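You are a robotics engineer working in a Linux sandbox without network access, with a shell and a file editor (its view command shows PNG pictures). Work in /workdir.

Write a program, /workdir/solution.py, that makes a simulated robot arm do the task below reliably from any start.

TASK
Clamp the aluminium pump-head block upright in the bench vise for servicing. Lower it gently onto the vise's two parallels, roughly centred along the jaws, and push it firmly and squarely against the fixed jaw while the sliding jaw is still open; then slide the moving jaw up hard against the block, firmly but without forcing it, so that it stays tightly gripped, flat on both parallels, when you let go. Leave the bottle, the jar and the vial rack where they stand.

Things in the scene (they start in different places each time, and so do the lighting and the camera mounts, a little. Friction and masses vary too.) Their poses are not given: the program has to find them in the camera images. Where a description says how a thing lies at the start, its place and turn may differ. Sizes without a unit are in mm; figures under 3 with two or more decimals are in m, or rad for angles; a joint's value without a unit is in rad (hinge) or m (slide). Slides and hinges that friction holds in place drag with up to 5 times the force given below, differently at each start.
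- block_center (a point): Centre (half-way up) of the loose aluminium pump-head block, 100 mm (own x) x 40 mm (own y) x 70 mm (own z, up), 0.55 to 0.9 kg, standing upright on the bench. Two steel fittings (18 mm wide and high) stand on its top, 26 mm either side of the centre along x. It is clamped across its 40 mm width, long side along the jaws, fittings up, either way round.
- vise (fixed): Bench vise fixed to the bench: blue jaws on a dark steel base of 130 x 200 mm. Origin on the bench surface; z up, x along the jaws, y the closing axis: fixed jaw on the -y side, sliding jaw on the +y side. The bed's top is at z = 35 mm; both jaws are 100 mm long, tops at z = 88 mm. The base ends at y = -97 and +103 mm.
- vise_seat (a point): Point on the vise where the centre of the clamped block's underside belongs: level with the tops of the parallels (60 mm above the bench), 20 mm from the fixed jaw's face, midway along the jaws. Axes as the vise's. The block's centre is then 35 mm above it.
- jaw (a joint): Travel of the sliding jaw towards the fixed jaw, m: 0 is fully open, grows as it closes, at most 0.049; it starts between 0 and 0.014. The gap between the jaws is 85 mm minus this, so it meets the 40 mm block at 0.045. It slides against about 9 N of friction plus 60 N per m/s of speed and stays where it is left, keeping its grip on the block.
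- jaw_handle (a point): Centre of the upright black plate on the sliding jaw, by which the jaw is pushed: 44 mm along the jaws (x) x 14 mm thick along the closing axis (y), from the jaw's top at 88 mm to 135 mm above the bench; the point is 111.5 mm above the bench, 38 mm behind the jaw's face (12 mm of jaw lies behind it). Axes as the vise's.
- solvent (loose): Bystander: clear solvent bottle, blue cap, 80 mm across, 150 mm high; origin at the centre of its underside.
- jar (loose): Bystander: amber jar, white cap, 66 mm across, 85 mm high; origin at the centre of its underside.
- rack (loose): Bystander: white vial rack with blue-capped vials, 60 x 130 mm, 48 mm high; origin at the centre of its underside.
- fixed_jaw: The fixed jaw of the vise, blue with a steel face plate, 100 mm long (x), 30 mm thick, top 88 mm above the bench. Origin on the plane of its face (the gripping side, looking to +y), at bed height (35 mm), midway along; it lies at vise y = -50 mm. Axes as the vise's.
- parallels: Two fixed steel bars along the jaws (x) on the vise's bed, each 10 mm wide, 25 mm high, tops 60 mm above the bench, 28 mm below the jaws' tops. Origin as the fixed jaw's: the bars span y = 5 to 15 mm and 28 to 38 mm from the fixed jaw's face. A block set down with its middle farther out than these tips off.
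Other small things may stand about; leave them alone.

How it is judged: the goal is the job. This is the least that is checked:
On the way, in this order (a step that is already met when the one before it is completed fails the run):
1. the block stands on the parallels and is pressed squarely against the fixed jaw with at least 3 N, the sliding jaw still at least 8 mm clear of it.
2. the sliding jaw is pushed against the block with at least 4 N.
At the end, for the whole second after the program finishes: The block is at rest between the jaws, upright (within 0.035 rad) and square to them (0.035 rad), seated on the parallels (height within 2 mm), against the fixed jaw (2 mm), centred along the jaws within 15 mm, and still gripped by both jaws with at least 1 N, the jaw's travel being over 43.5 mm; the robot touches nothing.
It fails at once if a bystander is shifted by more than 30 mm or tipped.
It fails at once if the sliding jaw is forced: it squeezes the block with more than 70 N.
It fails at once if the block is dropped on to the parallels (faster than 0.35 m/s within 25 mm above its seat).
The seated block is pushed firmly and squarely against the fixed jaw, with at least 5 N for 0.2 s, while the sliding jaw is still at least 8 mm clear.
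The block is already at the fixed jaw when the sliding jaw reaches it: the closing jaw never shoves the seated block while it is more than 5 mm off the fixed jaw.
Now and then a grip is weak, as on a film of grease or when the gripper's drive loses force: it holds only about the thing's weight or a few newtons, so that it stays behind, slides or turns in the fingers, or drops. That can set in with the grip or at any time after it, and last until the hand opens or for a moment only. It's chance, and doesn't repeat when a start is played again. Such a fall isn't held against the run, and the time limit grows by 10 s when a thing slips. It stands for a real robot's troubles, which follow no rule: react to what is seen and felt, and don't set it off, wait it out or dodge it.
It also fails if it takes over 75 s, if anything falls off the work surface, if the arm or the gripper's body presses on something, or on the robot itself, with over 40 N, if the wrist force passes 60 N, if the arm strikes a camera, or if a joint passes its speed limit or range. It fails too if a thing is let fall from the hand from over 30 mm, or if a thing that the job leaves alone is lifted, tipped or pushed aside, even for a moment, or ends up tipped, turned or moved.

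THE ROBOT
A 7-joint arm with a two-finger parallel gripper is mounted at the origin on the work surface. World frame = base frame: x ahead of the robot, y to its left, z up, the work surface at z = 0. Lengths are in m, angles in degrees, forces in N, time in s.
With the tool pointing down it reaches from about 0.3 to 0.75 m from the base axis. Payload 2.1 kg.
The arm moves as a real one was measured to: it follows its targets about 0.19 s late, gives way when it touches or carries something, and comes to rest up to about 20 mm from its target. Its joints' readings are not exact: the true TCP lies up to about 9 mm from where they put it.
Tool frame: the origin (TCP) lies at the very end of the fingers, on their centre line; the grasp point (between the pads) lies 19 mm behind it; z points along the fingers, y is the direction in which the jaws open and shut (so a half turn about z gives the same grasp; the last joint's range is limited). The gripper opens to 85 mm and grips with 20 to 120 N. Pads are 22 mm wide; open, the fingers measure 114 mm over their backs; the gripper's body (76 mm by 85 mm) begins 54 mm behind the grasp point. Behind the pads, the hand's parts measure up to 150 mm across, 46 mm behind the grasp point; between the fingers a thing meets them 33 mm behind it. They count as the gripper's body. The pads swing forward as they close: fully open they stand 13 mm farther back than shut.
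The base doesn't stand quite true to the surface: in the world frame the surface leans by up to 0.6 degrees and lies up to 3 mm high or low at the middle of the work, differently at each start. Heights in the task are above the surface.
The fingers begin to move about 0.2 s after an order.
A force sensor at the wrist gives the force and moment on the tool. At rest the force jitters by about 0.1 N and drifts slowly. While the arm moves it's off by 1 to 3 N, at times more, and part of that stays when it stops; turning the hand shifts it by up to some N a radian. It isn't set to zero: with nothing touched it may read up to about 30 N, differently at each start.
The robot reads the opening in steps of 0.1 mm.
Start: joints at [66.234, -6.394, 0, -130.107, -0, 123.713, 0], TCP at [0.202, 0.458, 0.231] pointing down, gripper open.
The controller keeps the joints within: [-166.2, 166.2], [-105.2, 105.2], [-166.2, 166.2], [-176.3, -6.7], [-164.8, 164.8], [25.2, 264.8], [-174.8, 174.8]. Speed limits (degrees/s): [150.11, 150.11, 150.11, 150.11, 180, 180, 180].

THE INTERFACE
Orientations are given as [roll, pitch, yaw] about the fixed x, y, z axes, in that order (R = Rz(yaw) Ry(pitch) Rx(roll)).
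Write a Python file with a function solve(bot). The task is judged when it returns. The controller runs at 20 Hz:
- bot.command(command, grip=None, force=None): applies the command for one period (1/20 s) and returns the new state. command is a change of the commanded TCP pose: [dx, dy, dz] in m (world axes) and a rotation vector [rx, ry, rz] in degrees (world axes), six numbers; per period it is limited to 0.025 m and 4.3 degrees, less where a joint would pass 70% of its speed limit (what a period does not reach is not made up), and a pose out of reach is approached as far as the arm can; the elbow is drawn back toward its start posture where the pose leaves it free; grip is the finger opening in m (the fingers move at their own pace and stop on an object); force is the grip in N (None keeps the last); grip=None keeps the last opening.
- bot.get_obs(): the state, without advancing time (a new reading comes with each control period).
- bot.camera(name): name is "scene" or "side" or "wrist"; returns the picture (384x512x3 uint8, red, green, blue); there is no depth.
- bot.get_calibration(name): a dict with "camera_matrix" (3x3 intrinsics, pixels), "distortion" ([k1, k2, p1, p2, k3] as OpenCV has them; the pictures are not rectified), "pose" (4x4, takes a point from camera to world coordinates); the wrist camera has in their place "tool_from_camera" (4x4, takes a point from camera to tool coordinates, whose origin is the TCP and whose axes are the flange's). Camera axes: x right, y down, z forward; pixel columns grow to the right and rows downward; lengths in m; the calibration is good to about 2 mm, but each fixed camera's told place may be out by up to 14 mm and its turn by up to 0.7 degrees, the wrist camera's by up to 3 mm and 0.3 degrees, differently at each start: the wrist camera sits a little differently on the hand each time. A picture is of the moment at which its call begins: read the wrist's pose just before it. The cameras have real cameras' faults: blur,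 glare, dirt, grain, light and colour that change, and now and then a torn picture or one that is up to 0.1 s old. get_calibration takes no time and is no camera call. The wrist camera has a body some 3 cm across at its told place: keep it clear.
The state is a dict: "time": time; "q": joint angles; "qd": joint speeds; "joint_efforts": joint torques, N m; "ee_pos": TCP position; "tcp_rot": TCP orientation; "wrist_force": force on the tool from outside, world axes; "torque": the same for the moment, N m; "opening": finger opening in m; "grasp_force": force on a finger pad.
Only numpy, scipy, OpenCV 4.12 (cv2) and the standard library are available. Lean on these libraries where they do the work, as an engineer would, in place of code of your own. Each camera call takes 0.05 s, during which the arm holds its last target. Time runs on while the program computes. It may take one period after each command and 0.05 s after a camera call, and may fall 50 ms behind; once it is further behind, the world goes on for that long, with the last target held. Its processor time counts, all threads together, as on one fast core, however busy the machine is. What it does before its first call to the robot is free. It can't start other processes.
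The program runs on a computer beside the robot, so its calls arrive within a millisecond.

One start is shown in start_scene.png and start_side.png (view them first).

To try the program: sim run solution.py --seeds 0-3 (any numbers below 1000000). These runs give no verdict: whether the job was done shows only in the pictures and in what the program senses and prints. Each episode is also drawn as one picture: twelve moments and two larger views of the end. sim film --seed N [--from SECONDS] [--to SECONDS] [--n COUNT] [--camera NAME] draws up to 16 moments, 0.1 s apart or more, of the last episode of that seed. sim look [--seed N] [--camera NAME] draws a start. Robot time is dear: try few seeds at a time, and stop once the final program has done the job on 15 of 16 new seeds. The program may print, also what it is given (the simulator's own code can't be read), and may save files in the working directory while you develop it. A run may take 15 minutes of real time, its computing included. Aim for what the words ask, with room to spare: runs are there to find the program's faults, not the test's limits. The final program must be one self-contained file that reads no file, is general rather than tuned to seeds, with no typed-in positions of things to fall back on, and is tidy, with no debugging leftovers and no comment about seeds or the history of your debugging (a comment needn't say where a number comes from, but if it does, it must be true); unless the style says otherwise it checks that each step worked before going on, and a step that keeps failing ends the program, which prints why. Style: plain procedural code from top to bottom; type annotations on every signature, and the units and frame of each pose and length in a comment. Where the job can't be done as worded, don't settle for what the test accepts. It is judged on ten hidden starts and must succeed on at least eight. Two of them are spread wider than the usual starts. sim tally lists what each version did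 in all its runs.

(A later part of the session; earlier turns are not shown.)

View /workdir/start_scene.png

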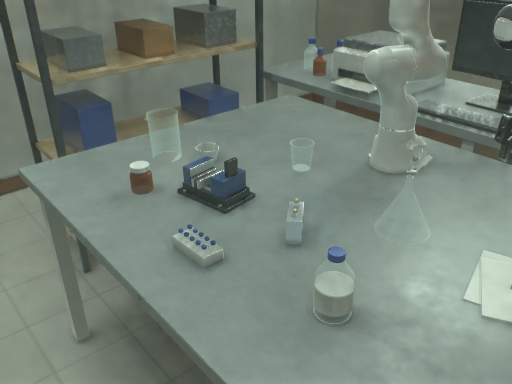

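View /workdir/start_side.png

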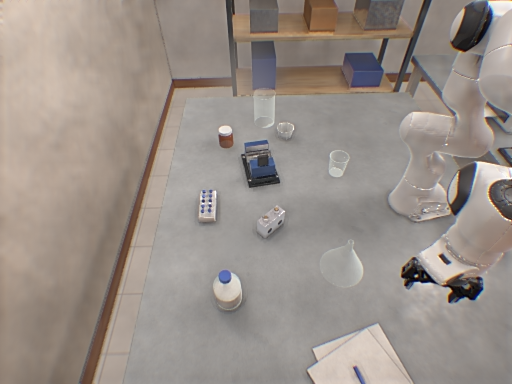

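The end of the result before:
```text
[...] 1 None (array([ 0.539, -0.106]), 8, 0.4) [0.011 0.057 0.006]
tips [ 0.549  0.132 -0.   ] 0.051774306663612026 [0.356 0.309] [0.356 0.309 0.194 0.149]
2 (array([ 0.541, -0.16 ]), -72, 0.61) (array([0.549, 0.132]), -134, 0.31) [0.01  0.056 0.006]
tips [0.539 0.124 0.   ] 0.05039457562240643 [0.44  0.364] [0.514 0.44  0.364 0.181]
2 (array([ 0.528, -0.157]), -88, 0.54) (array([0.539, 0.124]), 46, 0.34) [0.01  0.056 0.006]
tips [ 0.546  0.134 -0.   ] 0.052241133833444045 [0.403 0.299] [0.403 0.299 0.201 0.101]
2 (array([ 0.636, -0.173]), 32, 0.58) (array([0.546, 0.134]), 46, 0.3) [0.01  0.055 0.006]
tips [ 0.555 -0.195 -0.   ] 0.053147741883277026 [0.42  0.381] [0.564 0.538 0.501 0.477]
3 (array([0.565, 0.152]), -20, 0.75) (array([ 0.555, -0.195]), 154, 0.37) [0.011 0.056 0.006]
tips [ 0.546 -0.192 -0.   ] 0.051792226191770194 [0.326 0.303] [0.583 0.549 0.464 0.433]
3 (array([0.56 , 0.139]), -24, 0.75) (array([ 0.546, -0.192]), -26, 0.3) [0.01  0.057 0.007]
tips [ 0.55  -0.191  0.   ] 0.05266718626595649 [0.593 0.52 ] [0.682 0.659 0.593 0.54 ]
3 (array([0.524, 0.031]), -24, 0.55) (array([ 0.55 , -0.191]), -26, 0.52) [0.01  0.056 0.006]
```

```bash
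cd /workdir; cat solution.py wrap.txt > dev.py; sim run dev.py --seeds 1
```

```text
seed 1: ran (47.46 s, 0.16 s of it while the program computed)
  peaks (forces smoothed over 0.04 s; joint_speed as a share of its limit): {'wrist_N': 51.21, 'joint_speed': 0.46}
  printed:
    tips [0.5484 0.1285 0.    ] 0.05180957314646223 [0.2768 0.2521] [0.7724 0.6773 0.2768 0.2521]
    tips [ 0.542   0.1211 -0.    ] 0.05051279778187682 [0.3605 0.3367] [0.7739 0.7028 0.3605 0.3367]
    [(array([[ 0.9135, -0.4067,  0.    ,  0.6406],
           [ 0.4067,  0.9135,  0.    , -0.1917],
           [ 0.    ,  0.    ,  1.    ,  0.    ],
           [ 0.    ,  0.    ,  0.    ,  1.    ]]), 0.8219325542449951), (array([[ 0.8829, -0.4695,  0.    ,  0.63  ],
           [ 0.4695,  0.8829,  0.    , -0.1849],
           [ 0.    ,  0.    ,  1.    ,  0.    ],
           [ 0.    ,  0.    ,  0.    ,  1.    ]]), 0.7878360748291016)] [(array([[-0.7129,  0.7012,  0.    ,  0.5484],
           [-0.7012, -0.7129, -0.    ,  0.1285],
           [-0.    ,  0.    ,  1.    ,  0.    ],
           [ 0.    ,  0.    ,  0.    ,  1.    ]]), 0.2519135139137561), (array([[ 0.7167, -0.6974,  0.    ,  0.542 ],
           [ 0.6974,  0.7167,  0.    ,  0.1211],
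           [ 0.    ,  0.    ,  1.    , -0.    ],
           [ 0.    ,  0.    ,  0.    ,  1.    ]]), 0.32151099108292214)]
    vise [ 0.6359 -0.1906 -0.0128  0.4546 -0.008 ] [-0.  -0.2 -0.  -0.4 -0.2 -0.4 -0.2 -0.4 -0.4 -3.  -2.9 -2.9 -2.9  2.2  2.2  1.6  1.2 -0.  -0.4  1.7  1.7  0.9  0.7 -0.  -0.2  0.   0.8  0.  -0.2 -0.8 -1.  -1.  -1.8 -1.6  0.2  0.2 -0.6 -0.2 -0.2
     -0.8 -0.4 -1.  -1.4]
    t 8.0
    tips [ 0.5505  0.1336 -0.0128] 0.05483965701863404 [0.4925 0.4361] [0.4925 0.4361 0.3709 0.206 ]
    grasp {'time': 14.5, 'q': array([  12.7312,   23.3503,    1.6573, -123.345 ,   -1.1256,  146.229 ,  -30.8775]), 'qd': array([-0.1037, -0.0107, -0.0031, -0.1701,  0.276 ,  0.0499, -0.0963]), 'joint_efforts': array([ -1.5821, -41.5536,  -1.8108,  19.2597,   0.7535,   2.4319,  -0.0693]), 'ee_pos': array([0.5487, 0.1412, 0.0338]), 'tcp_rot': array([-179.735 ,    0.3681,   46.072 ]), 'wrist_force': array([ 0.1428, -2.717 , -2.4788]), 'torque': array([ 0.806 ,  0.1405, -0.0791]), 'grasp_force': 101.49831533432007, 'opening': 0.038976}
    weight [0.1921 0.1328 6.7474]
    t 20.9
    down [-0.001  -0.0204  0.1446] [ 0.0288 -0.0092 -6.7419] [-179.8021   -0.1439   26.5953]
    down [-0.0011 -0.0204  0.1439] [ 0.2683  0.0253 -6.9851] [-179.8439   -0.1845   26.6907]
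    down [-0.002  -0.02    0.1413] [ 0.1083  0.3721 -6.6903] [-179.8925   -0.1729   26.774 ]
    down [-0.0029 -0.0193  0.1387] [ 0.2883  0.5531 -6.5624] [-179.9109   -0.1363   26.7771]
    down [-0.0029 -0.0191  0.1358] [ 0.2217  0.1681 -6.4936] [-179.9672   -0.0801   26.4956]
    down [-0.0023 -0.0193  0.1309] [ 0.2163  0.2449 -6.948 ] [179.9954  -0.0302  26.232 ]
    down [-0.0021 -0.0196  0.1255] [ 0.3413  0.3636 -6.7716] [179.9997   0.0212  26.0845]
    down [-0.0019 -0.0201  0.1205] [ 0.0932  0.1788 -6.4712] [-179.999     0.0262   26.0264]
    down [-0.0015 -0.0201  0.116 ] [ 0.2043  0.5203 -6.5712] [-179.9603    0.0211   26.0355]
    down [-0.001  -0.0201  0.1116] [ 0.4104  0.5017 -6.4193] [-179.944     0.0089   26.0635]
    down [-0.0006 -0.02    0.1073] [ 0.7173  1.5414 -4.3455] [-179.9209    0.0097   26.0875]
    down [-0.0003 -0.02    0.107 ] [-0.6473  2.2472 -2.7523] [-179.9769    0.0358   26.0327]
    down [-0.0003 -0.0199  0.1069] [-0.4781  2.4302 -1.4466] [-179.9532    0.0224   26.04  ]
    down [-0.0002 -0.0199  0.1068] [-0.3979  2.7647 -0.562 ] [-179.9453    0.0111   26.0362]
    side [ 0.0001 -0.0199  0.1066] [-0.8479  3.2718  0.4322] [-179.9534   -0.0373   26.027 ] [ 0.4617  0.8066 -0.098 ]
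    side [ 0.0001 -0.0201  0.1067] [-1.6403  5.3052  2.1008] [-179.9099   -0.0925   25.9987] [ 0.9325  1.2519 -0.031 ]
    side [ 0.0001 -0.0203  0.1067] [-3.4894  8.5766  3.9405] [-179.8377   -0.1777   25.9472] [1.5149 2.0029 0.0813]
    side [ 0.0001 -0.0204  0.1067] [-3.7108 10.6814  4.5696] [-179.7497   -0.2002   25.922 ] [1.9281 2.3023 0.1854]
    side [ 0.     -0.0206  0.1068] [-4.0556 12.6553  4.5929] [-179.4901   -0.047    25.8881] [2.4734 2.4515 0.2068]
    side [-0.     -0.0207  0.1069] [-4.115  13.9842  4.2522] [-179.2653    0.059    25.8511] [2.8285 2.5379 0.1948]
    side [-0.     -0.0208  0.1069] [-4.4085 15.1794  4.9087] [-179.2027    0.0785   25.8355] [3.1211 2.7218 0.2174]
    side [-0.0001 -0.0208  0.1069] [-4.0076 15.6608  4.8591] [-179.2249    0.0994   25.8802] [3.3469 2.7033 0.1349]
    side [-0.0001 -0.0209  0.1069] [-3.4807 16.2389  4.7335] [-179.2516    0.1253   25.9134] [3.5196 2.668  0.0147]
    side [-0.0001 -0.021   0.1069] [-3.2733 16.6711  4.6262] [-179.2785    0.1458   25.9517] [ 3.711   2.6527 -0.0466]
    side [-0.0002 -0.021   0.1069] [-2.695  17.0366  4.5307] [-179.3053    0.176    25.9962] [ 3.8554  2.6193 -0.1351]
    side [-0.0002 -0.0211  0.107 ] [-2.26   17.5746  4.7084] [-179.3318    0.1977   26.0313] [ 3.9871  2.571  -0.1916]
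    side [-0.0002 -0.021   0.1069] [-2.0527 17.6808  4.3491] [-179.3559    0.2261   26.0786] [ 4.0858  2.5443 -0.2471]
    side [-0.0003 -0.0211  0.1069] [-1.9163 18.2433  4.7297] [-179.3729    0.2382   26.1018] [ 4.2485  2.5903 -0.2776]
    side [-0.0002 -0.0211  0.1069] [-2.4992 19.142   4.6988] [-179.4068    0.259    26.1411] [ 4.4081  2.8316 -0.3463]
    ease [-0.0002 -0.0212  0.107 ] [-3.0927 19.8766  5.0539] [-179.4673    0.3027   26.1518]
    ease [-0.0002 -0.0211  0.1069] [-4.8252 19.7647  6.9269] [-179.5782    0.3882   26.1576]
    ease [-0.     -0.0209  0.1067] [-3.4029 16.4024  5.3002] [179.8602   0.2143  26.1606]
    ease [ 0.0003 -0.0206  0.1066] [-1.9958 13.4737  3.3304] [179.0851  -0.1742  26.1688]
    ease [ 0.0005 -0.0204  0.1065] [-0.8113 10.2521  1.7628] [178.6708  -0.4375  26.1802]
    ease [ 0.0005 -0.0204  0.1065] [-0.9724  9.2382  1.8298] [178.6513  -0.4639  26.1771]
    vise [ 0.6341 -0.183  -0.007   0.451   0.0031] [ 0.4  0.4 -0.  -0.  -0.  -0.  -0.2 -0.2 -0.2  0.4  0.4 -0.4 -0.4  1.   1.  -0.2 -0.2 -0.  -1.8  2.   2.  -0.2 -0.4 -0.2 -0.6]
    tips [ 0.642  -0.2083  0.053 ] 0.05410277389802564 [0.6463 0.6394] [0.6463 0.6394 0.4569 0.4559]
    [[ 1.     -0.0057  0.     -0.0039]
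     [ 0.0057  1.      0.     -0.0262]
     [ 0.      0.      1.      0.06  ]
     [ 0.      0.      0.      1.    ]]
    t 34.4
    jaw [0.0021 0.1007 0.1089] [0.07   0.1419 0.0905] [179.6875   0.3209 115.2871]
    jaw [0.0014 0.0993 0.1094] [0.1651 0.2628 0.213 ] [179.7919   0.249  115.4271]
    jaw [0.0002 0.0936 0.1105] [1.6595 5.9551 0.806 ] [179.9407   0.1711 115.6371]
    jaw [-0.      0.0938  0.1105] [-0.5487  4.045   1.0147] [-179.7498   -0.3963  115.852 ]
    jaw [-0.0002  0.0938  0.1106] [-1.1049  6.7785  2.0427] [-179.5775   -0.7606  115.9597]
    jaw [-0.0002  0.0937  0.1107] [-1.4392  9.3384  2.5502] [-179.549    -0.9452  115.9877]
    jaw [-0.0002  0.0936  0.1107] [-1.747  11.5988  2.9394] [-179.585    -1.0123  115.9806]
    jaw [-0.0002  0.0929  0.1107] [-1.1395 13.1118  2.7504] [-179.6053   -1.0023  115.9696]
    jaw [-0.0003  0.0899  0.1107] [-1.036  13.4016  2.6699] [-179.6427   -0.8917  115.9105]
    jaw [-0.0003  0.0857  0.1107] [-1.0695 13.7625  2.5386] [-179.692    -0.7379  115.8455]
    jaw [-0.0003  0.081   0.1107] [-1.1203 13.5758  2.8085] [-179.7497   -0.5609  115.8096]
    jaw [-0.0003  0.0759  0.1107] [-1.163  13.7871  2.6053] [-179.8127   -0.3663  115.7977]
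    jaw [-0.0003  0.0706  0.1106] [-1.4903 13.8635  2.5017] [-179.8679   -0.1608  115.819 ]
    jaw [-0.0003  0.065   0.1106] [-2.0227 13.934   2.9756] [-179.9564    0.0297  115.842 ]
    jaw [-0.0003  0.0587  0.1106] [-2.0593 14.2795  3.0591] [179.8999   0.1813 115.8637]
    jaw [-0.0004  0.052   0.1106] [-1.922  14.0229  3.3663] [179.753    0.3337 115.8667]
    jaw [-0.0006  0.0481  0.1107] [-2.4739 16.8295  3.762 ] [179.9737   0.0554 115.9095]
    jaw [-0.0008  0.0482  0.1108] [-3.1077 19.5759  4.2472] [-179.6104   -0.4733  115.9452]
    jaw [-0.0009  0.0482  0.1109] [-3.3139 22.3423  4.9603] [-179.4593   -0.9285  115.9319]
    jaw [-0.0009  0.0482  0.1109] [-3.7802 24.668   5.5383] [-179.4499   -1.1324  115.9146]
    jaw [-0.001  0.048  0.111] [-4.0861 26.9212  5.8248] [-179.4911   -1.1778  115.9037]
    jaw [-0.001   0.0479  0.111 ] [-4.2922 29.3009  6.1759] [-179.5138   -1.19    115.9017]
    jaw [-0.001   0.0478  0.111 ] [-4.4895 31.4734  6.609 ] [-179.5235   -1.1951  115.9   ]
    jaw [-0.001   0.0476  0.1111] [-4.9256 33.9019  6.818 ] [-179.5352   -1.1948  115.896 ]
    jaw [-0.001   0.0475  0.1111] [-5.1079 36.3334  7.3116] [-179.5452   -1.1993  115.8923]
    jaw [-0.001   0.0474  0.1111] [-5.4392 38.5442  7.6474] [-179.5554   -1.1965  115.8853]
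    jaw [-0.001   0.0473  0.1111] [-5.2348 39.8549  7.6411] [-179.5554   -1.198   115.8759]
    jaw [-0.001   0.0472  0.1112] [-4.9942 41.0029  7.4792] [-179.5573   -1.1939  115.8732]
    jaw [-0.001   0.0472  0.1112] [-4.8172 41.805   7.4416] [-179.5624   -1.1917  115.8631]
    jaw [-0.001   0.0471  0.1112] [-5.6046 43.3487  7.8841] [-179.5764   -1.1801  115.8667]
    jaw [-0.0009  0.047   0.1112] [-6.9801 45.0443  8.3276] [-179.5909   -1.1675  115.8614]
    jaw [-0.0008  0.0469  0.1113] [-8.2218 46.4043  8.9097] [-179.6049   -1.1565  115.8625]
    jaw [-0.0008  0.0469  0.1112] [-9.3431 47.491  11.0972] [-179.6167   -1.1469  115.8606]
    jaw [-0.0009  0.0469  0.1112] [-9.252  47.862  11.9683] [-179.6308   -1.1328  115.8598]
    jaw [-0.0008  0.0467  0.1112] [-7.8057 49.456  11.8796] [-179.9069   -0.8719  115.8829]
    back [-0.0006  0.0466  0.1111] [-8.365  49.3145 12.0641] [179.6897  -0.3047 116.1043]
    back [-0.0005  0.0465  0.111 ] [-6.5234 44.3805  9.6548] [179.3549   0.5965 116.5283]
    back [-0.0003  0.0466  0.1108] [-4.8362 38.0712  8.0244] [179.1752   1.606  116.4202]
    back [-0.0003  0.0468  0.1106] [-2.8126 32.7572  5.1731] [179.0862   2.1659 116.2011]
    back [-0.0002  0.0471  0.1106] [-1.7542 27.4548  2.9657] [179.1148   2.3692 116.0375]
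    back [-0.0002  0.0474  0.1105] [-0.9689 22.8082  1.5677] [179.1303   2.3753 115.9268]
    back [-0.0002  0.0476  0.1105] [-0.285  18.0811 -0.1333] [179.1327   2.3687 115.8588]
    back [-0.0002  0.0479  0.1104] [ 0.1497 13.4507 -1.4317] [179.1407   2.3588 115.8159]
    back [-0.0001  0.0481  0.1104] [ 0.3325 10.0228 -2.1649] [179.1471   2.3532 115.8   ]
    back [-0.0001  0.0482  0.1104] [ 0.2313  7.8162 -2.2839] [179.1502   2.3497 115.8123]
    back [-0.0002  0.0484  0.1103] [ 1.3007  4.8308 -2.8082] [179.1782   2.3306 115.8209]
    back [-0.001   0.0488  0.1114] [ 0.5896  0.7399 -0.6592] [179.3018   2.2497 115.8079]
    vise [ 0.6339 -0.1821 -0.0059  0.4574  0.05  ] [ 0.4  0.1  0.1 -0.1 -0.   0.   0.  -0.1 -0.5  0.   1.4 -0.  -1.5  0.7  0.7 -0.2 -0.2 -0.3 -0.3  1.5  1.3 -0.4 -0.4 -0.1 -0.3]
    tips [ 0.6424 -0.209   0.0541] 0.05381066163574517 [0.6552 0.6502] [0.7623 0.6552 0.6502 0.1998]
    [[ 1.      0.003   0.     -0.0042]
     [-0.003   1.      0.     -0.0279]
     [ 0.      0.      1.      0.06  ]
     [ 0.      0.      0.      1.    ]]
    saved 11556
seed 1 drawn, picture: /workdir/pics/film_6_1.png
1 run
```

View /workdir/pics/film_6_1.png

```bash
cd /workdir; cat > sh.py <<'E'
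import pickle,cv2,numpy as np,sys
D=pickle.load(open(f'd/r{sys.argv[1]}.pkl','rb'))
im=[cv2.putText((255*(s[2]/255)**.7).astype(np.uint8),'%.1f'%s[1]['time'],(5,375),0,.7,(255,255,0),2) for s in D['shots'][1::3]]+D['end']
while len(im)%3: im.append(im[0]*0)
cv2.imwrite('m.png',np.vstack([np.hstack(im[i:i+3]) for i in range(0,len(im),3)])[...,::-1])
E
python3 sh.py 11556
```

View /workdir/m.png

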